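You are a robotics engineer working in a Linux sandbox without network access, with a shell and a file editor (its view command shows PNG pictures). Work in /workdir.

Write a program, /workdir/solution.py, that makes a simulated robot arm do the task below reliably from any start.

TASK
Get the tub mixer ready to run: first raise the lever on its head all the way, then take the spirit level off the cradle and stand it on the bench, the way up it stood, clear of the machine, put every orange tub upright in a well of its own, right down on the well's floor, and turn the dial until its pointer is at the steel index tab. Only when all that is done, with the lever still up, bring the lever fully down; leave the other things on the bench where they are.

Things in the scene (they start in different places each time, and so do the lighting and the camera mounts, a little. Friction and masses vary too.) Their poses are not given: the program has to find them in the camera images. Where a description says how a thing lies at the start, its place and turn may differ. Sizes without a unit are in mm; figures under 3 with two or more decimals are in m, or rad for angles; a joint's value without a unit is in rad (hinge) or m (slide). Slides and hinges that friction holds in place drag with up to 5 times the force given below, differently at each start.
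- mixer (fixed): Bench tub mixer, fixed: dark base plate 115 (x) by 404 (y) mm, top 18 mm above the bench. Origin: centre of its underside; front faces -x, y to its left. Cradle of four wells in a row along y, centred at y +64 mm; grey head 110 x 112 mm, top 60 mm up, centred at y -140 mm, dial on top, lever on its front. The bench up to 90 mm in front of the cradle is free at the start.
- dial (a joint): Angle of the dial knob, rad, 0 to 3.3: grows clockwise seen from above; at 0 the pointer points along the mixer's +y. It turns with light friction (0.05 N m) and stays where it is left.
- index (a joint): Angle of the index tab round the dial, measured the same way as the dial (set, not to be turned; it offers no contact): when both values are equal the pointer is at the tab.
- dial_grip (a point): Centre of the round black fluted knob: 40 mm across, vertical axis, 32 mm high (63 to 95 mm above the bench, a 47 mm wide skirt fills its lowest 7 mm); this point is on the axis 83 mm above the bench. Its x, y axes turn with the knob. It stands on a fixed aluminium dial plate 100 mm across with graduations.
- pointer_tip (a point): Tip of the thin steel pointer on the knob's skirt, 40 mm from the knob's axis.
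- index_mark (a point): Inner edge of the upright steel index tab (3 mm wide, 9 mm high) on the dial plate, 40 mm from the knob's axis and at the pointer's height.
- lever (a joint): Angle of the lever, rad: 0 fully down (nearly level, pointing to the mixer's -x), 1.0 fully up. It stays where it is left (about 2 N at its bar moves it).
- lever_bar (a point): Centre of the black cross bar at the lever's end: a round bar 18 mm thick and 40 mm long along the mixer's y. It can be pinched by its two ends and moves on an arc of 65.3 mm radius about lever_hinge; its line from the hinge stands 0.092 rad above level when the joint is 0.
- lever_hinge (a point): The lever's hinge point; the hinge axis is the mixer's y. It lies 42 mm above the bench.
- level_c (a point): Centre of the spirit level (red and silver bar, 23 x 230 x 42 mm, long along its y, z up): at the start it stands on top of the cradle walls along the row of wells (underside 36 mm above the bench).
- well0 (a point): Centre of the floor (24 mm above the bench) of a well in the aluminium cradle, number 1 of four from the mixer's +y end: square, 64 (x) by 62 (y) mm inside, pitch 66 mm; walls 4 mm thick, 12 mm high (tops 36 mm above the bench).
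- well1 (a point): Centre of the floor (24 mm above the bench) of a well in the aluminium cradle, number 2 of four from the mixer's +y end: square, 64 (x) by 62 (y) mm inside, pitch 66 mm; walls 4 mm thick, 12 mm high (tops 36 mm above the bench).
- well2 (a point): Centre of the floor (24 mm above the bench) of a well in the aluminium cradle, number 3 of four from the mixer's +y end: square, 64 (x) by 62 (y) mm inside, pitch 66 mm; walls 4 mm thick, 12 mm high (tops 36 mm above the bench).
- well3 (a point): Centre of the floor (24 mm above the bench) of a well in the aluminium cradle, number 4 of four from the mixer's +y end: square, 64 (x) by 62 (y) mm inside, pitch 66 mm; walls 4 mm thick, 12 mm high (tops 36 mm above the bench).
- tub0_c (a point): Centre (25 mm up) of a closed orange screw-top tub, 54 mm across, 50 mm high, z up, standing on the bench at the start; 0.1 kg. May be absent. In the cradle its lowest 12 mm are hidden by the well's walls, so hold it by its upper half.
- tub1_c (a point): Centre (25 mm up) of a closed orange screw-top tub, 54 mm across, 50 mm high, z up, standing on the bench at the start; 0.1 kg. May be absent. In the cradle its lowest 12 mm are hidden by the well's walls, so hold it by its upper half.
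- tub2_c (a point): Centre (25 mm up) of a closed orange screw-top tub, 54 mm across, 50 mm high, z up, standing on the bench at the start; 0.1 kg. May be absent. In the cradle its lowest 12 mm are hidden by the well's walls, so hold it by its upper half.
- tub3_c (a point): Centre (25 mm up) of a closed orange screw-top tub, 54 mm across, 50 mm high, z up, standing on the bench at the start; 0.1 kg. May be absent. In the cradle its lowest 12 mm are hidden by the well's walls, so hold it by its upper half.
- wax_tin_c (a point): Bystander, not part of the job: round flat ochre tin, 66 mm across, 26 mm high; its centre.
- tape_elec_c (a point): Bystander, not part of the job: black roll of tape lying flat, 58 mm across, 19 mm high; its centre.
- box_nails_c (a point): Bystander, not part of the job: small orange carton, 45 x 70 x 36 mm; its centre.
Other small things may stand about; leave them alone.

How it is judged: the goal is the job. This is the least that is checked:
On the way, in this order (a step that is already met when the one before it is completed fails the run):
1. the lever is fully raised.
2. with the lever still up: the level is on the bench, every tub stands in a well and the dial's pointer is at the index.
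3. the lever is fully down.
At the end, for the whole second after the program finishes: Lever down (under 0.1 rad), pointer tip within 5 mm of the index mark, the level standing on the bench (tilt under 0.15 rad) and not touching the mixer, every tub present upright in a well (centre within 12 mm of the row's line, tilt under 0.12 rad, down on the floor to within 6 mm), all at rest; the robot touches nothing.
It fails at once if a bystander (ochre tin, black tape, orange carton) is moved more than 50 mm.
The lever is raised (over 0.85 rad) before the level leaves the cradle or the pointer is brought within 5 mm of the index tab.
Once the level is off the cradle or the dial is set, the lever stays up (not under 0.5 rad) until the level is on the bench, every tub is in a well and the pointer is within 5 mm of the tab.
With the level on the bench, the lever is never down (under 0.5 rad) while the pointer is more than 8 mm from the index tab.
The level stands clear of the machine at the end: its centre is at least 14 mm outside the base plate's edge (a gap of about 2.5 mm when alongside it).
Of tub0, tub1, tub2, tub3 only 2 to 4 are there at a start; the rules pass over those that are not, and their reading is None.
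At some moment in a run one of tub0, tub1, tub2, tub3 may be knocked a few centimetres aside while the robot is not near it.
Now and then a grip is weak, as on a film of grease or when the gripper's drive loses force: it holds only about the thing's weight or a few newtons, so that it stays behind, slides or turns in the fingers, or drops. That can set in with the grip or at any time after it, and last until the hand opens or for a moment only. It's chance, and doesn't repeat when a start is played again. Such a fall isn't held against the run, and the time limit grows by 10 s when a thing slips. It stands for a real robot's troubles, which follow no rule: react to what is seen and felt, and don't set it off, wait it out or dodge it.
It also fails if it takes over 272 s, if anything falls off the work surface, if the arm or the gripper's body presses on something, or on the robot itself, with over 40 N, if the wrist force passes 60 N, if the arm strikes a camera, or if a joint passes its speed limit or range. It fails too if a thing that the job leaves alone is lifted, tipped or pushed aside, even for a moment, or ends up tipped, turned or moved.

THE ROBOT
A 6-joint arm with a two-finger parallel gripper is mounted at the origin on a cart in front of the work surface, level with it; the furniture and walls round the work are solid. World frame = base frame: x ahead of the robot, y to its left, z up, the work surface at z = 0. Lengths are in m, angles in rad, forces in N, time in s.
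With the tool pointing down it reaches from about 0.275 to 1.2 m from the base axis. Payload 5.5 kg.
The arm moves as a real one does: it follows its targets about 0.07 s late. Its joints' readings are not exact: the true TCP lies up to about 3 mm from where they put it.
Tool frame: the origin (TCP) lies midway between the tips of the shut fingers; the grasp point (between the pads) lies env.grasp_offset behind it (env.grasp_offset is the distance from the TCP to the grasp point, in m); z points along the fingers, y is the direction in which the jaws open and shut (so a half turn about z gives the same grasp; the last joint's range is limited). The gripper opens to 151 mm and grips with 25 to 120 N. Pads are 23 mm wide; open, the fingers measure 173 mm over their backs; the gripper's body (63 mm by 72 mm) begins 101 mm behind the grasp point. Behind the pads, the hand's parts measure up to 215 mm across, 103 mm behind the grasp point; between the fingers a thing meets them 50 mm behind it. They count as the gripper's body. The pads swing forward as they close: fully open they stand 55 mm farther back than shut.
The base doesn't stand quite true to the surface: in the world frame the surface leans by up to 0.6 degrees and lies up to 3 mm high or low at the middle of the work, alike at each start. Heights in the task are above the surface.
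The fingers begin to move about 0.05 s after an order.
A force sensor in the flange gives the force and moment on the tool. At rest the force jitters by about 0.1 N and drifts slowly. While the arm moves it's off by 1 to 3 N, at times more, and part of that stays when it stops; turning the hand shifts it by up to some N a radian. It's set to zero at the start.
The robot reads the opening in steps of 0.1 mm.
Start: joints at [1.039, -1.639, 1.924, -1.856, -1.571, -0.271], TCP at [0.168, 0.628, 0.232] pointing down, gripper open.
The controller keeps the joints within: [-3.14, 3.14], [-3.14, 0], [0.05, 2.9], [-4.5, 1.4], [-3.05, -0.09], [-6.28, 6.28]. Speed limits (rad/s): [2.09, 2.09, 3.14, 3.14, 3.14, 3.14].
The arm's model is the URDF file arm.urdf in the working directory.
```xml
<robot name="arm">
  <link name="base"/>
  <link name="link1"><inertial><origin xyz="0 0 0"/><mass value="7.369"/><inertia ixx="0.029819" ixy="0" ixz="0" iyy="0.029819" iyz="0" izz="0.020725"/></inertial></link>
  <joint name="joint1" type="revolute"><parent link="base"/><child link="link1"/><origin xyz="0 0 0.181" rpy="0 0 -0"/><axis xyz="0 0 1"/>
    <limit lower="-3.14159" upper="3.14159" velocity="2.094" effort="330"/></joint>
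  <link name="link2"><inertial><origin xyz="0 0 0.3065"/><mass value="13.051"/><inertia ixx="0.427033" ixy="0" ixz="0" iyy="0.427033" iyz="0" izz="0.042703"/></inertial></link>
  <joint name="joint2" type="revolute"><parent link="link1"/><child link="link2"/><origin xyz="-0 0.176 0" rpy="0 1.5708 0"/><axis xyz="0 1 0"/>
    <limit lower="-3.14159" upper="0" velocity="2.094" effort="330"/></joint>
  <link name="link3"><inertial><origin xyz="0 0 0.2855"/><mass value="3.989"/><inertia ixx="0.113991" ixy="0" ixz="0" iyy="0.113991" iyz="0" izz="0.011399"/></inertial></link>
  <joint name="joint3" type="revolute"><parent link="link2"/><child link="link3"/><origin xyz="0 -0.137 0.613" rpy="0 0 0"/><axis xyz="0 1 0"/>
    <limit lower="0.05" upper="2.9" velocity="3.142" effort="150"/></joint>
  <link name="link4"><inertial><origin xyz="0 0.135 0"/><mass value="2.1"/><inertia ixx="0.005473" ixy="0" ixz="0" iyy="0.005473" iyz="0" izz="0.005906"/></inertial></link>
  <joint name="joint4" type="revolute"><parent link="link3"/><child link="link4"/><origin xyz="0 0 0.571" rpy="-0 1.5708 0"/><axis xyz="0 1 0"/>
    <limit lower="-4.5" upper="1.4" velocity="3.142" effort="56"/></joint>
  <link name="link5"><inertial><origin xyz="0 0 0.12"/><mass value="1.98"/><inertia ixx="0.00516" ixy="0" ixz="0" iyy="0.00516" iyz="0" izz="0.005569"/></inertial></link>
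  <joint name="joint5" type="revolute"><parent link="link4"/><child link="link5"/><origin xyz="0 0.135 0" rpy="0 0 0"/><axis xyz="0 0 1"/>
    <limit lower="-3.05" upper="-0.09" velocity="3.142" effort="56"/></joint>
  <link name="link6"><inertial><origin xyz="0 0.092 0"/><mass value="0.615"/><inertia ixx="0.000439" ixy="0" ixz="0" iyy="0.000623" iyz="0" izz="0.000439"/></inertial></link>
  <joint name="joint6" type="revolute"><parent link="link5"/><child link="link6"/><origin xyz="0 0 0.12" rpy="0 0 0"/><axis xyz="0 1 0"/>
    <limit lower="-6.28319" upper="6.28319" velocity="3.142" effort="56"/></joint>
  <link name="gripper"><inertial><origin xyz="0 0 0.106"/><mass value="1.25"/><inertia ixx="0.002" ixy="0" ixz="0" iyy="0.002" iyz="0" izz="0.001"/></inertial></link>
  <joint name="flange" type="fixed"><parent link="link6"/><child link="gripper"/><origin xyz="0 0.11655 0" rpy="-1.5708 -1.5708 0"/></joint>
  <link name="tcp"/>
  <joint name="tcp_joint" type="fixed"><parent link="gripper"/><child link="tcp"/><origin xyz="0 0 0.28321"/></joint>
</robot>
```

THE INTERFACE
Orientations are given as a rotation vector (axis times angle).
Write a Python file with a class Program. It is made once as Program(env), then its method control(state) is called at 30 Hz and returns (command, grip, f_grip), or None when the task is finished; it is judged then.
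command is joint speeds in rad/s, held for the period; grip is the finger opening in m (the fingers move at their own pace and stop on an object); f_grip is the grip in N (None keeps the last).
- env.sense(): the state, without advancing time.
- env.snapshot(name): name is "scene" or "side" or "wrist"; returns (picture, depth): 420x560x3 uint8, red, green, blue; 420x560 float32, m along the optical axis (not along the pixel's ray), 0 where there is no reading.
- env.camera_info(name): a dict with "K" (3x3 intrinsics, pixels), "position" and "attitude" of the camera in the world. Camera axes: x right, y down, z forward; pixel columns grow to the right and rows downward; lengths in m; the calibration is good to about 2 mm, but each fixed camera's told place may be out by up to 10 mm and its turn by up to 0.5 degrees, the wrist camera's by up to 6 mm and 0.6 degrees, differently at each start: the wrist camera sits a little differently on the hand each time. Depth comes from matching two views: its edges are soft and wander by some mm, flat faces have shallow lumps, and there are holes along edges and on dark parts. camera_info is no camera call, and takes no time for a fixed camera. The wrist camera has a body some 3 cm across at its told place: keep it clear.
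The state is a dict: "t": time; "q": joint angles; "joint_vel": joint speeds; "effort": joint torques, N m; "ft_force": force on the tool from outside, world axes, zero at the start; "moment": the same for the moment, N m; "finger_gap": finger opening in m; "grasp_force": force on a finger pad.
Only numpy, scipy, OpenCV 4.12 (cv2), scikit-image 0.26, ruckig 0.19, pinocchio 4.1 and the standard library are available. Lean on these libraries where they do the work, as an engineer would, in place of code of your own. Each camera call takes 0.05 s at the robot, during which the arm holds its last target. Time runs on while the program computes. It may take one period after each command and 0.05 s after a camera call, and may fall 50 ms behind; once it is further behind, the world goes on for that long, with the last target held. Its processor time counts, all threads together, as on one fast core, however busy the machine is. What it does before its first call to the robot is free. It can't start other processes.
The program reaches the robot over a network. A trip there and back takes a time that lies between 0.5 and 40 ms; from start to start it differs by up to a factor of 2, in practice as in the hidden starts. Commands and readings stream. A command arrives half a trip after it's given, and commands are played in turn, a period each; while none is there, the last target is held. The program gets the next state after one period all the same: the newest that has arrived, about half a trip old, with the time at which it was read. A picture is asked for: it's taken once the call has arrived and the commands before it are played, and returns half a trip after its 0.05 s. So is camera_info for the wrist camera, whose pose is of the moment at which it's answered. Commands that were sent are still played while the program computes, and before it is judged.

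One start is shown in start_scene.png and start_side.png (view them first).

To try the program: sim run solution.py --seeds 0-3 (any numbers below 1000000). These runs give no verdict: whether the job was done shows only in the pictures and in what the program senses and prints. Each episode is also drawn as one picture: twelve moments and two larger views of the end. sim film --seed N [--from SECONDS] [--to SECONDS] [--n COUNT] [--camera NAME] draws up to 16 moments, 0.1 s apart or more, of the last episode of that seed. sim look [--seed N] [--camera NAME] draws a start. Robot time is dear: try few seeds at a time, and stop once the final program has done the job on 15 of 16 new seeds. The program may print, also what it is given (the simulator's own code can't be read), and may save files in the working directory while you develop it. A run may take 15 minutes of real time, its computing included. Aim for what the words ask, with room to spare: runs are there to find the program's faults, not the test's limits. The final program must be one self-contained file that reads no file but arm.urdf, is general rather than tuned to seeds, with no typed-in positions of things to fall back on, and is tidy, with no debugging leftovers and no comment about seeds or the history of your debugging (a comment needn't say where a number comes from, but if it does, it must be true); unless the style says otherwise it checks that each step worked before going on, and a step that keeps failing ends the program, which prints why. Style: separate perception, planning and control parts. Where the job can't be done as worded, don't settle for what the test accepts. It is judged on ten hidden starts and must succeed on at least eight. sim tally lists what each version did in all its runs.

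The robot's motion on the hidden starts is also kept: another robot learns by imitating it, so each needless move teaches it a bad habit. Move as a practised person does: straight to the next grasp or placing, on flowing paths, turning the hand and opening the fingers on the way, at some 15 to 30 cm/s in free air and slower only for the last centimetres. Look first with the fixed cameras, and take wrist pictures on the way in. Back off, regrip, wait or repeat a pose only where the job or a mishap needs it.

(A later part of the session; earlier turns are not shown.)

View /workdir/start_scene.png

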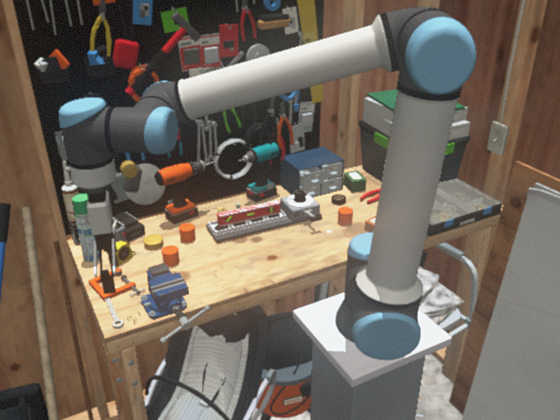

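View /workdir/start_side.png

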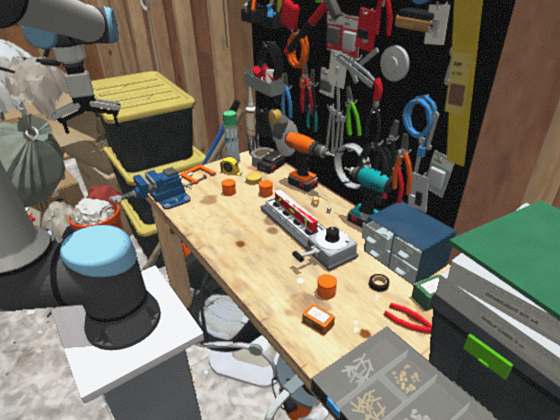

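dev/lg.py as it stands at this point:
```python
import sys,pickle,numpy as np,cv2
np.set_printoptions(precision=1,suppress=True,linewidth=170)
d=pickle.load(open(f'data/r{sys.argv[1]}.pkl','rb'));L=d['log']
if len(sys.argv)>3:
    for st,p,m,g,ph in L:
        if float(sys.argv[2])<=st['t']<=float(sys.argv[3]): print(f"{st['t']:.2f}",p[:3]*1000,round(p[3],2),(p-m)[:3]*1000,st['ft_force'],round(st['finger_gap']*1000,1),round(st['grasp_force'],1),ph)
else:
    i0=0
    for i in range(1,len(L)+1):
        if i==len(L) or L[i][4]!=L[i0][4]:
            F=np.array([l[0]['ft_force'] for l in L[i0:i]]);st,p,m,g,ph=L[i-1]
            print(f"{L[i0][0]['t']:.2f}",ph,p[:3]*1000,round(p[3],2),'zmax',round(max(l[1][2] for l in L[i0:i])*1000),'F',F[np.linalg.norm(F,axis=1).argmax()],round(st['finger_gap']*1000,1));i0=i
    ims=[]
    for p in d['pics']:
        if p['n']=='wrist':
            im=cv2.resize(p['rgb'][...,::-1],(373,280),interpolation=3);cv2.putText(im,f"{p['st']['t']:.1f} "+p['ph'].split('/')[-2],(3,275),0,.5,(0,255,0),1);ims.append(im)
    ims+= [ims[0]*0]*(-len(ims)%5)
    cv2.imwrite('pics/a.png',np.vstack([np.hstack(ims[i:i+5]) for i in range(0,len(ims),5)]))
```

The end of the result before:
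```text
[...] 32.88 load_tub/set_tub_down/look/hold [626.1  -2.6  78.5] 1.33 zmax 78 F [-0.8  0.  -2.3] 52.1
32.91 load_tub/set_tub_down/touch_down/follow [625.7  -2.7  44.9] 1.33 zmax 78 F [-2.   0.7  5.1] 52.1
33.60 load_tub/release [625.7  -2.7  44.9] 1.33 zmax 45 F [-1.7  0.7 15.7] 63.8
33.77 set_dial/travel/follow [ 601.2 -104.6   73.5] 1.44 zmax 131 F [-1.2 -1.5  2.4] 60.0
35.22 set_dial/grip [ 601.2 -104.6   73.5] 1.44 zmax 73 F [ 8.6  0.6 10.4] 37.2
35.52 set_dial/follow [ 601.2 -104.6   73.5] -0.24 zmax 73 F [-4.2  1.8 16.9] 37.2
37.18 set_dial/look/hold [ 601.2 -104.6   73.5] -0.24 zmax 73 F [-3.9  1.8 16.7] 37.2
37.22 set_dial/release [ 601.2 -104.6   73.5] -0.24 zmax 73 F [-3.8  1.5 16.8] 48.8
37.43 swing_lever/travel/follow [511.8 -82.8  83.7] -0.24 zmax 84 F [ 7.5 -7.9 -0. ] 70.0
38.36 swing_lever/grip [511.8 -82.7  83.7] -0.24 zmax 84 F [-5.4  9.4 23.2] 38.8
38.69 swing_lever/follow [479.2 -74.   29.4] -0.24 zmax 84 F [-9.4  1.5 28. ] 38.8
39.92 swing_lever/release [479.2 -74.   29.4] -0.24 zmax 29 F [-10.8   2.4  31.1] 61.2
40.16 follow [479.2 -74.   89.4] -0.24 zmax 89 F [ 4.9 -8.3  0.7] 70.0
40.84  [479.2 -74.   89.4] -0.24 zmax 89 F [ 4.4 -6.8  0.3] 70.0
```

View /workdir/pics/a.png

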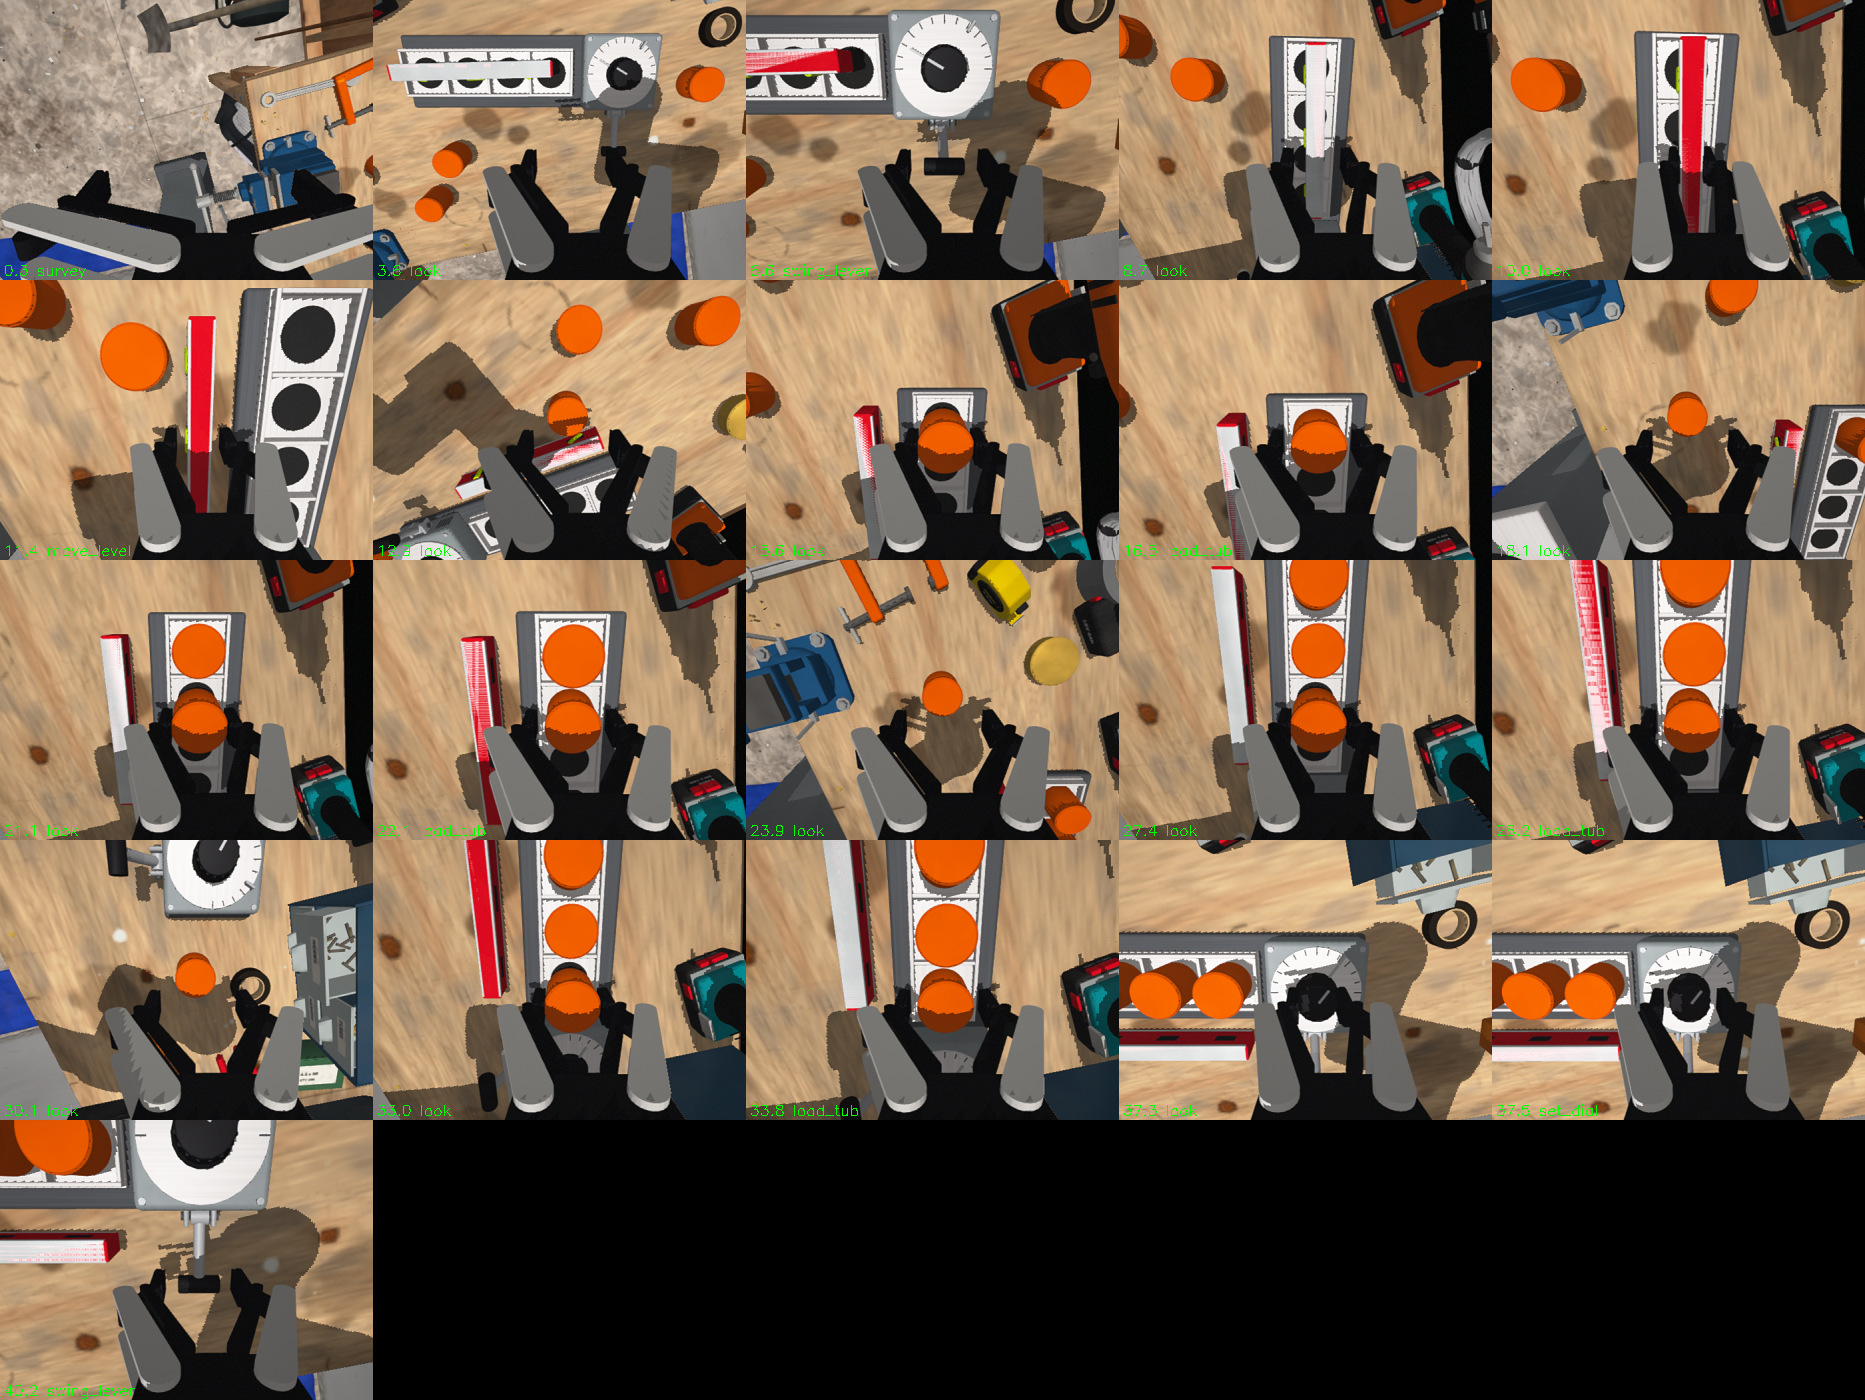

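```bash
cd /workdir; python dev/lg.py 0 4.6 6.6 | cut -c1-120; echo; python dev/lg.py 0 10.7 11.4| cut -c1-120; echo; python dev/lg.py 0 15.9 16.5| cut -c1-120;echo; python dev/lg.py 0 35.2 37.2| cut -c1-120 | awk 'NR%2'; echo;  python dev/lg.py 0 38.3 40.2| cut -c1-120
```

```text
4.62 [479.7 -74.3  35. ] -0.24 [ 0.2 -0.5 -6. ] [ 4.2 -7.6 -1.7] 70.0 0.0 swing_lever/travel/follow
4.65 [479.7 -74.3  34.5] -0.24 [ 0.3 -0.3 -3.7] [ 5.1 -7.4 -1.7] 70.0 0.0 swing_lever/travel/follow
4.68 [479.7 -74.3  34.2] -0.24 [ 0.4 -0.2 -1.9] [ 4.3 -7.8 -0.9] 70.0 0.0 swing_lever/travel/follow
4.72 [479.7 -74.3  34.2] -0.24 [ 0.4 -0.2 -0.7] [ 4.7 -7.1 -0.6] 70.0 0.0 swing_lever/travel/follow
4.75 [479.7 -74.3  34.2] -0.24 [ 0.4 -0.2 -0.1] [ 4.8 -7.5 -0.2] 70.0 0.0 swing_lever/grip
4.78 [479.7 -74.3  34.2] -0.24 [ 0.3 -0.1  0.2] [ 4.7 -7.2 -0.5] 70.0 0.0 swing_lever/grip
4.82 [479.7 -74.3  34.2] -0.24 [ 0.2 -0.1  0.2] [ 4.9 -7.1 -0.2] 68.5 0.0 swing_lever/grip
4.85 [479.7 -74.3  34.2] -0.24 [ 0.1 -0.1  0.2] [ 4.9 -7.4 -0.3] 63.7 0.0 swing_lever/grip
4.88 [479.7 -74.3  34.2] -0.24 [ 0.1 -0.   0.1] [ 4.8 -7.1 -0.2] 58.4 0.0 swing_lever/grip
4.92 [479.7 -74.3  34.2] -0.24 [ 0.  -0.   0.1] [ 5.  -6.9 -0. ] 53.0 0.0 swing_lever/grip
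4.95 [479.7 -74.3  34.2] -0.24 [ 0. -0.  0.] [ 4.9 -6.9 -0.3] 47.7 0.0 swing_lever/grip
4.98 [479.7 -74.3  34.2] -0.24 [ 0. -0.  0.] [ 4.8 -6.9 -0.3] 42.3 0.0 swing_lever/grip
5.02 [479.7 -74.3  34.2] -0.24 [-0.  -0.2 -0. ] [ 0.5 -0.9  9.5] 38.7 36.6 swing_lever/grip
5.05 [479.7 -74.3  34.2] -0.24 [-0.  -0.2 -0. ] [ 2.  -2.6  6. ] 38.7 36.2 swing_lever/grip
5.08 [479.7 -74.3  34.4] -0.24 [ 0.  -0.3  0.2] [ 2.5 -2.8  5.4] 38.7 36.2 swing_lever/follow
5.12 [479.8 -74.3  34.9] -0.24 [ 0.1 -0.3  0.7] [ 2.7 -2.9  4.9] 38.7 36.1 swing_lever/follow
5.15 [480.  -74.4  36. ] -0.24 [ 0.3 -0.3  1.7] [ 4.8 -3.9 -0.7] 38.7 35.6 swing_lever/follow
5.18 [480.3 -74.5  37.9] -0.24 [ 0.6 -0.5  3.5] [  9.7  -6.2 -10.1] 38.6 36.6 swing_lever/follow
5.22 [480.8 -74.6  40.4] -0.24 [ 1.1 -0.7  5.4] [ 11.9  -7.3 -12.3] 38.6 36.9 swing_lever/follow
5.25 [481.5 -74.8  43.4] -0.24 [ 1.7 -0.8  7.3] [ 14.7  -9.  -18. ] 38.6 37.6 swing_lever/follow
5.28 [482.4 -75.   46.5] -0.24 [ 2.3 -1.   8.7] [ 15.6  -8.7 -19.9] 38.5 37.8 swing_lever/follow
5.32 [483.5 -75.2  49.7] -0.24 [ 3.  -1.1  9.5] [ 14.8  -8.2 -20.9] 38.5 37.8 swing_lever/follow
5.35 [484.7 -75.5  52.8] -0.24 [ 3.6 -1.3  9.8] [ 13.4  -7.5 -19.1] 38.5 37.8 swing_lever/follow
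5.38 [486.1 -75.9  55.8] -0.24 [ 4.1 -1.4  9.8] [ 12.2  -7.1 -19.5] 38.5 37.9 swing_lever/follow
5.42 [487.6 -76.3  58.7] -0.24 [ 4.7 -1.6  9.7] [ 10.6  -7.1 -20.4] 38.5 37.9 swing_lever/follow
5.45 [489.3 -76.7  61.6] -0.24 [ 5.2 -1.7  9.6] [  9.4  -7.3 -19.5] 38.5 37.9 swing_lever/follow
5.48 [491.1 -77.1  64.3] -0.24 [ 5.8 -1.9  9.4] [  8.1  -7.2 -19.8] 38.5 37.9 swing_lever/follow
5.52 [493.  -77.6  67. ] -0.24 [ 6.4 -2.   9.3] [  6.   -7.3 -18.7] 38.5 37.8 swing_lever/follow
5.55 [495.1 -78.1  69.5] -0.24 [ 6.9 -2.2  9.1] [  4.3  -5.9 -17.6] 38.5 37.8 swing_lever/follow
5.58 [497.3 -78.6  72. ] -0.24 [ 7.5 -2.3  8.9] [  1.2  -5.8 -16.8] 38.5 37.8 swing_lever/follow
5.62 [499.6 -79.2  74.3] -0.24 [ 8.1 -2.5  8.7] [ -1.9  -4.7 -14.9] 38.5 37.9 swing_lever/follow
5.65 [502.  -79.8  76.5] -0.24 [ 8.7 -2.7  8.5] [ -5.2  -4.3 -12.2] 38.5 38.1 swing_lever/follow
5.68 [504.5 -80.4  78.6] -0.24 [ 9.2 -2.8  8.2] [-7.9 -3.4 -8.8] 38.5 38.4 swing_lever/follow
5.72 [506.9 -80.9  80.3] -0.24 [ 9.5 -2.9  7.8] [-11.4  -3.   -5.2] 38.5 38.7 swing_lever/follow
5.75 [508.9 -81.4  81.7] -0.24 [ 9.3 -2.8  7.1] [-14.7  -1.6  -0.9] 38.5 39.2 swing_lever/follow
5.78 [510.5 -81.8  82.7] -0.24 [ 8.5 -2.6  6.1] [-16.7  -0.9   2.8] 38.5 39.5 swing_lever/follow
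5.82 [511.5 -82.1  83.4] -0.24 [ 7.3 -2.3  4.9] [-17.4   0.4   5.3] 38.5 39.8 swing_lever/follow
5.85 [512.3 -82.3  83.8] -0.24 [ 6.  -2.   3.8] [-16.8   0.8   6.3] 38.5 40.0 swing_lever/follow
5.88 [512.9 -82.4  84.2] -0.24 [ 5.  -1.7  3. ] [-16.7   0.6   8.6] 38.5 40.2 swing_lever/follow
5.92 [513.5 -82.5  84.5] -0.24 [ 4.3 -1.6  2.5] [-17.    0.7   9.4] 38.5 40.3 swing_lever/follow
5.95 [514.  -82.7  84.8] -0.24 [ 4.1 -1.5  2.3] [-17.3   1.   10. ] 38.5 40.5 swing_lever/follow
5.98 [514.6 -82.8  85.1] -0.24 [ 3.9 -1.5  2.2] [-18.3   1.5  11.1] 38.5 40.6 swing_lever/follow
6.02 [515.  -82.9  85.3] -0.24 [ 3.8 -1.4  2.1] [-18.7   1.8  11.5] 38.5 40.7 swing_lever/follow
6.05 [515.4 -83.   85.5] -0.24 [ 3.6 -1.4  2. ] [-18.7   1.6  12. ] 38.5 40.8 swing_lever/follow
6.08 [515.7 -83.1  85.6] -0.24 [ 3.4 -1.3  1.8] [-18.3   2.1  11.6] 38.5 40.8 swing_lever/follow
6.12 [516.  -83.2  85.8] -0.24 [ 3.2 -1.3  1.7] [-18.2   1.9  11.7] 38.5 40.8 swing_lever/follow
6.15 [516.3 -83.2  85.9] -0.24 [ 3.1 -1.2  1.7] [-17.9   1.8  12.1] 38.5 40.8 swing_lever/follow
6.18 [516.6 -83.3  86. ] -0.24 [ 3.  -1.2  1.6] [-18.1   1.8  12.6] 38.5 40.9 swing_lever/follow
6.22 [516.8 -83.3  86.1] -0.24 [ 2.9 -1.2  1.5] [-18.    1.3  12.7] 38.5 40.9 swing_lever/follow
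6.25 [516.9 -83.4  86.2] -0.24 [ 2.7 -1.1  1.4] [-18.    1.7  12.7] 38.5 40.9 swing_lever/follow
6.28 [516.9 -83.4  86.2] -0.24 [ 2.5 -1.1  1.3] [-18.1   1.7  12.4] 38.5 40.9 swing_lever/follow
6.32 [516.9 -83.4  86.2] -0.24 [ 2.3 -1.   1.2] [-17.6   1.7  12.7] 38.5 41.0 swing_lever/release
6.35 [516.9 -83.4  86.2] -0.24 [ 2.1 -1.   1.1] [-17.4   2.   12.8] 38.5 41.0 swing_lever/release
6.38 [516.9 -83.4  86.2] -0.24 [ 2.  -1.   1.1] [-0.7 -2.7 -7. ] 40.1 3.8 swing_lever/release
6.42 [516.9 -83.4  86.2] -0.24 [ 1.1 -0.6  0.7] [ 4.7 -7.  -0.2] 44.9 0.0 swing_lever/release
6.45 [516.9 -83.4  86.2] -0.24 [ 0.4 -0.2  0.3] [ 4.9 -7.   0.2] 50.2 0.0 swing_lever/release
6.48 [516.9 -83.4  86.2] -0.24 [ 0.1 -0.1  0.1] [ 4.5 -7.   0.1] 55.5 0.0 swing_lever/release
6.52 [516.9 -83.4  86.2] -0.24 [ 0. -0.  0.] [ 4.5 -7.  -0. ] 60.9 0.0 swing_lever/release
6.55 [516.9 -83.4  86.4] -0.24 [ 0.  -0.   0.2] [ 4.5 -7.  -0. ] 66.2 0.0 move_level/hover/travel/follow

10.71 [558.7 116.   39. ] 1.33 [ -5.3   0.5 -11.2] [-2.3 -0.4 -1.7] 21.5 35.4 move_level/touch_down/follow
10.74 [558.1 116.   35.7] 1.33 [ -3.2   0.2 -10.4] [-1.7 -0.2 -2.8] 21.5 35.3 move_level/touch_down/follow
10.78 [557.7 116.1  32.4] 1.33 [-1.7  0.1 -9.8] [-2.4 -0.3 -2.7] 21.5 35.3 move_level/touch_down/follow
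10.81 [557.5 116.1  29.1] 1.33 [-0.7  0.  -9.4] [-1.6 -0.5 -2.7] 21.5 35.3 move_level/touch_down/follow
10.84 [557.4 116.1  25.9] 1.33 [-0.2 -0.  -9.2] [-1.  -0.1 -3. ] 21.5 35.3 move_level/touch_down/follow
10.88 [557.3 116.1  23.2] 1.33 [ 0.1 -0.1 -8.5] [-1.  -0.1 -2.7] 21.5 35.3 move_level/touch_down/follow
10.91 [557.3 116.1  21.1] 1.33 [ 0.2 -0.  -7.5] [ 0.5 -0.1 -3.1] 21.5 35.3 move_level/touch_down/follow
10.94 [557.3 116.1  19.6] 1.33 [ 0.3 -0.1 -6. ] [-0.1 -0.2 -3.9] 21.5 35.3 move_level/touch_down/follow
10.97 [557.3 116.1  18.6] 1.33 [ 0.4 -0.1 -4.4] [-0.1 -0.2 -3.7] 21.5 35.3 move_level/touch_down/follow
11.01 [557.3 116.1  17.9] 1.33 [ 0.5 -0.1 -3. ] [-0.2  0.  -4.1] 21.5 35.3 move_level/touch_down/follow
11.04 [557.3 116.1  17.2] 1.33 [ 0.6 -0.1 -2.1] [-0.3 -0.1 -3.5] 21.5 35.3 move_level/touch_down/follow
11.07 [557.3 116.1  16.5] 1.33 [ 0.6 -0.  -1.7] [-0.7  0.2 -3.7] 21.5 35.3 move_level/touch_down/follow
11.11 [557.3 116.1  15.9] 1.33 [ 0.5 -0.  -1.5] [-0.8 -0.3 -3.3] 21.5 35.3 move_level/touch_down/follow
11.14 [557.3 116.1  17.1] 1.33 [0. 0. 0.] [-7.7  0.1 23.8] 21.5 39.0 move_level/touch_down/follow
11.18 [557.3 116.1  17.1] 1.33 [-0.7  0.1  0. ] [-6.4  0.1 25.6] 21.5 39.3 move_level/release
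11.21 [557.3 116.1  17.1] 1.33 [-0.8  0.1 -0.2] [-0.4  0.6  4.1] 21.5 36.4 move_level/release
11.24 [557.3 116.1  17.1] 1.33 [-0.5  0.1 -0.2] [-0.9  0.1 -2.6] 23.0 3.8 move_level/release
11.28 [557.3 116.1  17.1] 1.33 [-0.2  0.  -0.1] [-1.4 -0.  -0.4] 27.8 0.0 move_level/release
11.31 [557.3 116.1  17.1] 1.33 [-0.1  0.  -0.1] [-1.  -0.1 -0.4] 33.2 0.0 move_level/release
11.34 [557.3 116.1  17.1] 1.33 [-0.  0. -0.] [-0.9  0.2 -0.5] 38.4 0.0 move_level/release
11.38 [557.3 116.1  17.4] 1.33 [-0.   0.   0.2] [-1.  -0.3 -0.5] 43.8 0.0 load_tub/close_in_on_tub/hover/travel/follow

15.90 [672.6 189.8  58.8] 1.33 [-0.4 -0.  -9.9] [-0.1  0.5 -0.7] 52.1 36.6 load_tub/set_tub_down/touch_down/follow
15.93 [672.6 189.8  55.5] 1.33 [-0.2 -0.  -9.9] [-0.1  0.7 -1.2] 52.1 36.6 load_tub/set_tub_down/touch_down/follow
15.97 [672.6 189.8  52.5] 1.33 [-0.  -0.  -9.5] [-0.2  0.6 -1.4] 52.1 36.6 load_tub/set_tub_down/touch_down/follow
16.00 [672.6 189.8  49.9] 1.33 [ 0.  -0.  -8.6] [-0.5  0.2 -0.6] 52.1 36.6 load_tub/set_tub_down/touch_down/follow
16.03 [672.6 189.8  47.9] 1.33 [ 0.1 -0.  -7.3] [ 0.4 -0.1 -1.1] 52.1 36.6 load_tub/set_tub_down/touch_down/follow
16.07 [672.6 189.8  46.6] 1.33 [ 0.2  0.  -5.6] [ 0.1 -0.1 -1.8] 52.1 36.6 load_tub/set_tub_down/touch_down/follow
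16.10 [672.6 189.8  45.7] 1.33 [ 0.3  0.  -4. ] [ 0.1  0.3 -1.9] 52.1 36.6 load_tub/set_tub_down/touch_down/follow
16.13 [672.6 189.8  45. ] 1.33 [ 0.4  0.  -2.7] [-0.6  0.2 -2.2] 52.1 36.6 load_tub/set_tub_down/touch_down/follow
16.17 [672.6 189.8  44.3] 1.33 [ 0.4  0.  -2. ] [-0.4 -0.  -1.9] 52.1 36.6 load_tub/set_tub_down/touch_down/follow
16.20 [672.6 189.8  43.7] 1.33 [ 0.4  0.  -1.7] [-0.9  0.5  1.8] 52.1 37.0 load_tub/set_tub_down/touch_down/follow
16.23 [672.6 189.8  45. ] 1.33 [0. 0. 0.] [-1.9  0.3 14.8] 52.1 37.9 load_tub/set_tub_down/touch_down/follow
16.27 [672.6 189.8  45. ] 1.33 [-0.6 -0.   0. ] [-2.5 -0.1 19.6] 52.1 38.4 load_tub/release
16.30 [672.6 189.8  45. ] 1.33 [-0.8 -0.  -0.2] [ 0.5 -0.7  5. ] 52.1 37.2 load_tub/release
16.33 [672.6 189.8  45. ] 1.33 [-0.6  0.  -0.3] [-0.6  0.1  0.1] 53.6 2.4 load_tub/release
16.37 [672.6 189.8  45. ] 1.33 [-0.3  0.  -0.2] [-0.9 -0.1  0.5] 58.5 0.0 load_tub/release
16.40 [672.6 189.8  45. ] 1.33 [-0.1 -0.  -0.1] [-1.1 -0.1  0.3] 63.8 0.0 load_tub/release
16.43 [672.6 189.8  45.2] 1.33 [-0.1 -0.   0.2] [-0.9 -0.2  0.5] 69.1 0.0 load_tub/close_in_on_tub/hover/travel/follow

35.22 [ 601.2 -104.6   73.5] 1.44 [ 0.3 -0.1 -0.4] [-1.5  0.2 -0.8] 60.0 0.0 set_dial/grip
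35.28 [ 601.2 -104.6   73.5] 1.44 [ 0.2 -0.1  0.2] [-1.4  0.3 -0.1] 58.5 0.0 set_dial/grip
35.35 [ 601.2 -104.6   73.5] 1.44 [ 0.1 -0.   0.1] [-1.1  0.   0.4] 48.4 0.0 set_dial/grip
35.42 [ 601.2 -104.6   73.5] 1.44 [-0.2  0.  -0. ] [ 8.6  0.6 10.4] 38.0 18.9 set_dial/grip
35.48 [ 601.2 -104.6   73.5] 1.44 [-0.5  0.1 -0.4] [0.  1.3 4.3] 37.2 36.8 set_dial/grip
35.55 [ 601.2 -104.6   73.5] 1.43 [-0.5  0.1 -0.4] [-0.2  1.3  4.5] 37.2 36.8 set_dial/follow
35.62 [ 601.2 -104.6   73.5] 1.42 [-0.5  0.1 -0.4] [-0.2  1.2  4.3] 37.2 36.8 set_dial/follow
35.68 [ 601.2 -104.6   73.5] 1.38 [-0.5  0.1 -0.4] [-0.   1.2  4.4] 37.2 36.8 set_dial/follow
35.75 [ 601.2 -104.6   73.5] 1.31 [-0.5  0.1 -0.4] [-0.4  1.5  4.6] 37.2 36.8 set_dial/follow
35.82 [ 601.2 -104.6   73.5] 1.23 [-0.4  0.1 -0.4] [-0.9  1.7  5.1] 37.2 36.8 set_dial/follow
35.88 [ 601.2 -104.6   73.5] 1.14 [-0.4  0.1 -0.4] [-0.9  1.2  6.6] 37.2 36.9 set_dial/follow
35.95 [ 601.2 -104.6   73.5] 1.06 [-0.4  0.1 -0.4] [-0.7  2.6  7.3] 37.2 37.0 set_dial/follow
36.02 [ 601.2 -104.6   73.5] 0.97 [-0.3  0.  -0.4] [-1.2  1.3  8.2] 37.2 37.0 set_dial/follow
36.08 [ 601.2 -104.6   73.5] 0.88 [-0.3  0.  -0.4] [-1.7  2.4  8.8] 37.2 37.1 set_dial/follow
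36.15 [ 601.2 -104.6   73.5] 0.8 [-0.2  0.  -0.4] [-2.1  2.   9.1] 37.2 37.2 set_dial/follow
36.22 [ 601.2 -104.6   73.5] 0.71 [-0.2 -0.  -0.4] [-2.1  1.5  9.4] 37.2 37.2 set_dial/follow
36.28 [ 601.2 -104.6   73.5] 0.63 [-0.2 -0.  -0.4] [-2.3  1.8  9.9] 37.2 37.3 set_dial/follow
36.35 [ 601.2 -104.6   73.5] 0.54 [-0.1 -0.1 -0.4] [-3.3  0.8 11. ] 37.2 37.4 set_dial/follow
36.42 [ 601.2 -104.6   73.5] 0.45 [-0.1 -0.1 -0.4] [-3.2  2.7 11.3] 37.2 37.4 set_dial/follow
36.48 [ 601.2 -104.6   73.5] 0.37 [-0.1 -0.1 -0.4] [-1.9  2.1 12.1] 37.2 37.5 set_dial/follow
36.55 [ 601.2 -104.6   73.5] 0.28 [-0.  -0.2 -0.4] [-1.9  1.7 13.2] 37.2 37.6 set_dial/follow
36.62 [ 601.2 -104.6   73.5] 0.19 [-0.  -0.2 -0.4] [-3.4  2.8 13.6] 37.2 37.6 set_dial/follow
36.68 [ 601.2 -104.6   73.5] 0.11 [ 0.  -0.2 -0.4] [-2.9  1.9 13.5] 37.2 37.7 set_dial/follow
36.75 [ 601.2 -104.6   73.5] 0.02 [ 0.  -0.3 -0.4] [-3.8  2.1 14. ] 37.2 37.7 set_dial/follow
36.82 [ 601.2 -104.6   73.5] -0.06 [ 0.  -0.3 -0.3] [-3.   1.6 15.4] 37.2 37.8 set_dial/follow
36.88 [ 601.2 -104.6   73.5] -0.14 [ 0.1 -0.4 -0.3] [-4.   2.7 15.7] 37.2 37.8 set_dial/follow
36.95 [ 601.2 -104.6   73.5] -0.19 [ 0.1 -0.4 -0.3] [-3.4  2.8 16.1] 37.2 37.9 set_dial/follow
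37.02 [ 601.2 -104.6   73.5] -0.23 [ 0.1 -0.5 -0.3] [-3.1  2.3 15.9] 37.2 37.9 set_dial/follow
37.08 [ 601.2 -104.6   73.5] -0.24 [ 0.1 -0.5 -0.3] [-4.2  1.6 16.5] 37.2 37.9 set_dial/follow
37.15 [ 601.2 -104.6   73.5] -0.24 [ 0.1 -0.5 -0.3] [-4.2  1.8 16.9] 37.2 37.9 set_dial/follow

38.33 [511.8 -82.8  83.7] -0.24 [-1.1  0.2  0.1] [ 5.  -6.5  0.2] 70.0 0.0 swing_lever/travel/follow
38.36 [511.8 -82.8  83.7] -0.24 [-0.4  0.  -0. ] [ 4.8 -6.9  0.2] 70.0 0.0 swing_lever/grip
38.39 [511.8 -82.8  83.7] -0.24 [-0.1 -0.  -0.1] [ 5.2 -7.   0.2] 70.0 0.0 swing_lever/grip
38.42 [511.8 -82.8  83.7] -0.24 [ 0.  -0.  -0.1] [ 5.5 -6.9  0.2] 68.5 0.0 swing_lever/grip
38.46 [511.8 -82.8  83.7] -0.24 [ 0.  -0.  -0.1] [ 5.7 -7.  -0.1] 63.7 0.0 swing_lever/grip
38.49 [511.8 -82.8  83.7] -0.24 [ 0.  -0.  -0.1] [ 5.6 -7.  -0. ] 58.4 0.0 swing_lever/grip
38.52 [511.8 -82.8  83.7] -0.24 [ 0. -0. -0.] [ 5.7 -7.  -0.1] 53.0 0.0 swing_lever/grip
38.56 [511.8 -82.8  83.7] -0.24 [ 0.  0. -0.] [ 5.7 -7.2 -0.2] 47.7 0.0 swing_lever/grip
38.59 [511.8 -82.8  83.7] -0.24 [ 0.  0. -0.] [ 5.8 -7.2  0.1] 42.3 0.0 swing_lever/grip
38.62 [511.8 -82.7  83.7] -0.24 [-0.3 -0.5 -0.2] [-5.4  9.4 23.2] 38.8 32.6 swing_lever/grip
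38.66 [511.8 -82.7  83.7] -0.24 [-0.2 -0.6 -0.3] [-0.3  5.3 14.7] 38.8 33.7 swing_lever/grip
38.69 [511.6 -82.6  83.6] -0.24 [-0.4 -0.5 -0.5] [ 0.6  4.8 13.7] 38.8 33.7 swing_lever/follow
38.73 [511.2 -82.5  83.3] -0.24 [-0.9 -0.4 -0.7] [ 0.8  4.6 14.1] 38.8 33.6 swing_lever/follow
38.76 [510.3 -82.2  82.8] -0.24 [-1.8 -0.2 -1.3] [ 2.1  4.  14.4] 38.8 33.7 swing_lever/follow
38.79 [508.7 -81.8  81.7] -0.24 [-3.3  0.3 -2.3] [ 4.7  3.4 14.7] 38.8 33.7 swing_lever/follow
38.83 [506.7 -81.3  80.3] -0.24 [-5.1  0.8 -3.6] [ 9.7  3.2 15.3] 38.8 33.7 swing_lever/follow
38.86 [504.2 -80.6  78.5] -0.24 [-7.   1.3 -5.1] [11.1  3.2 17.4] 38.8 33.9 swing_lever/follow
38.89 [501.8 -80.   76.4] -0.24 [-8.4  1.7 -6.5] [12.9  3.5 22.4] 38.8 34.4 swing_lever/follow
38.92 [499.3 -79.3  74.2] -0.24 [-9.2  1.9 -7.5] [12.1  4.4 24.3] 38.8 34.7 swing_lever/follow
38.96 [497.  -78.7  71.9] -0.24 [-9.4  2.  -8.3] [ 9.4  5.5 27. ] 38.8 35.2 swing_lever/follow
38.99 [494.9 -78.2  69.5] -0.24 [-9.1  2.  -8.8] [ 6.1  5.7 28.3] 38.8 35.5 swing_lever/follow
39.02 [492.8 -77.6  66.9] -0.24 [-8.7  1.9 -9.1] [ 4.7  4.6 27.9] 38.8 35.7 swing_lever/follow
39.06 [490.9 -77.1  64.2] -0.24 [-8.1  1.8 -9.3] [ 2.3  5.  28. ] 38.8 35.9 swing_lever/follow
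39.09 [489.1 -76.6  61.5] -0.24 [-7.5  1.6 -9.5] [ 1.2  5.3 27.6] 38.8 36.0 swing_lever/follow
39.12 [487.4 -76.2  58.6] -0.24 [-6.9  1.5 -9.6] [-0.2  4.2 26.5] 38.8 36.2 swing_lever/follow
39.16 [485.9 -75.8  55.7] -0.24 [-6.3  1.4 -9.8] [-1.   3.5 25.9] 38.8 36.3 swing_lever/follow
39.19 [484.6 -75.4  52.7] -0.24 [-5.7  1.2 -9.9] [-2.3  3.1 24.3] 38.8 36.3 swing_lever/follow
39.23 [483.3 -75.1  49.6] -0.24 [ -5.1   1.1 -10. ] [-3.5  3.2 23.7] 38.8 36.4 swing_lever/follow
39.26 [482.3 -74.9  46.5] -0.24 [ -4.5   0.9 -10. ] [-3.   1.9 22.8] 38.8 36.5 swing_lever/follow
39.29 [481.4 -74.6  43.3] -0.24 [ -3.9   0.8 -10. ] [-3.5  1.4 22.3] 38.8 36.6 swing_lever/follow
39.33 [480.7 -74.4  40.4] -0.24 [-3.3  0.6 -9.8] [-4.5  2.  21.1] 38.8 36.6 swing_lever/follow
39.36 [480.2 -74.3  37.9] -0.24 [-2.6  0.5 -9. ] [-4.5  1.6 20.5] 38.8 36.7 swing_lever/follow
39.39 [479.9 -74.2  36.1] -0.24 [-1.9  0.3 -7.7] [-3.7  0.4 19.5] 38.8 36.7 swing_lever/follow
39.42 [479.7 -74.2  34.8] -0.24 [-1.3  0.2 -6.1] [-3.4 -1.1 18. ] 38.8 36.7 swing_lever/follow
39.46 [479.6 -74.2  33.9] -0.24 [-0.9  0.1 -4.6] [-2.4 -0.8 16.8] 38.8 36.7 swing_lever/follow
39.49 [479.5 -74.1  33.2] -0.24 [-0.6  0.  -3.4] [-2.3 -1.3 15.9] 38.8 36.7 swing_lever/follow
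39.52 [479.4 -74.1  32.6] -0.24 [-0.5 -0.  -2.7] [-2.2 -1.  16. ] 38.8 36.7 swing_lever/follow
39.56 [479.4 -74.1  31.9] -0.24 [-0.4 -0.1 -2.4] [-2.2 -0.9 16. ] 38.8 36.7 swing_lever/follow
39.59 [479.3 -74.1  31.3] -0.24 [-0.3 -0.1 -2.2] [-2.9 -0.8 16.5] 38.8 36.7 swing_lever/follow
39.62 [479.3 -74.1  30.8] -0.24 [-0.2 -0.1 -2. ] [-3.  -0.3 16.7] 38.8 36.8 swing_lever/follow
39.66 [479.3 -74.1  30.3] -0.24 [-0.2 -0.1 -1.8] [-3.7 -0.6 16.7] 38.8 36.8 swing_lever/follow
39.69 [479.2 -74.1  30. ] -0.24 [-0.2 -0.1 -1.6] [-3.5 -0.9 16.4] 38.8 36.8 swing_lever/follow
39.73 [479.2 -74.1  29.6] -0.24 [-0.1 -0.1 -1.4] [-3.4 -1.  16.3] 38.8 36.8 swing_lever/follow
39.76 [479.2 -74.1  29.3] -0.24 [-0.1 -0.1 -1.3] [-4.  -1.3 16.5] 38.8 36.8 swing_lever/follow
39.79 [479.2 -74.1  29. ] -0.24 [-0.1 -0.1 -1.2] [-4.2 -1.1 16.4] 38.8 36.8 swing_lever/follow
39.83 [479.2 -74.1  28.8] -0.24 [-0.  -0.1 -1.1] [-3.9 -1.2 16.1] 38.8 36.8 swing_lever/follow
39.86 [479.2 -74.1  28.7] -0.24 [-0.  -0.1 -0.9] [-5.2 -0.2 20.4] 38.8 37.3 swing_lever/follow
39.89 [479.2 -74.   29.4] -0.24 [0. 0. 0.] [-9.4  1.5 28. ] 38.8 38.1 swing_lever/follow
39.92 [479.2 -74.   29.4] -0.24 [-0.   0.   0.1] [-10.8   2.4  31.1] 38.8 38.5 swing_lever/release
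39.96 [479.2 -74.   29.4] -0.24 [ 0.  -0.1 -0.1] [-6.6  0.1 18.5] 38.8 37.2 swing_lever/release
39.99 [479.2 -74.   29.4] -0.24 [ 0.  -0.2 -0.1] [ 5.1 -4.7 -1. ] 40.4 0.4 swing_lever/release
40.02 [479.2 -74.   29.4] -0.24 [ 0.  -0.1 -0.1] [ 4.8 -6.6  0.2] 45.2 0.0 swing_lever/release
40.06 [479.2 -74.   29.4] -0.24 [-0.  -0.  -0.1] [ 4.9 -6.6  0.2] 50.5 0.0 swing_lever/release
40.09 [479.2 -74.   29.4] -0.24 [-0.  -0.  -0.1] [ 4.9 -6.6  0. ] 55.8 0.0 swing_lever/release
40.12 [479.2 -74.   29.4] -0.24 [-0. -0. -0.] [ 4.7 -6.7  0.2] 61.2 0.0 swing_lever/release
40.16 [479.2 -74.   29.6] -0.24 [-0.  -0.   0.2] [ 4.9 -6.7  0.2] 66.4 0.0 follow
```

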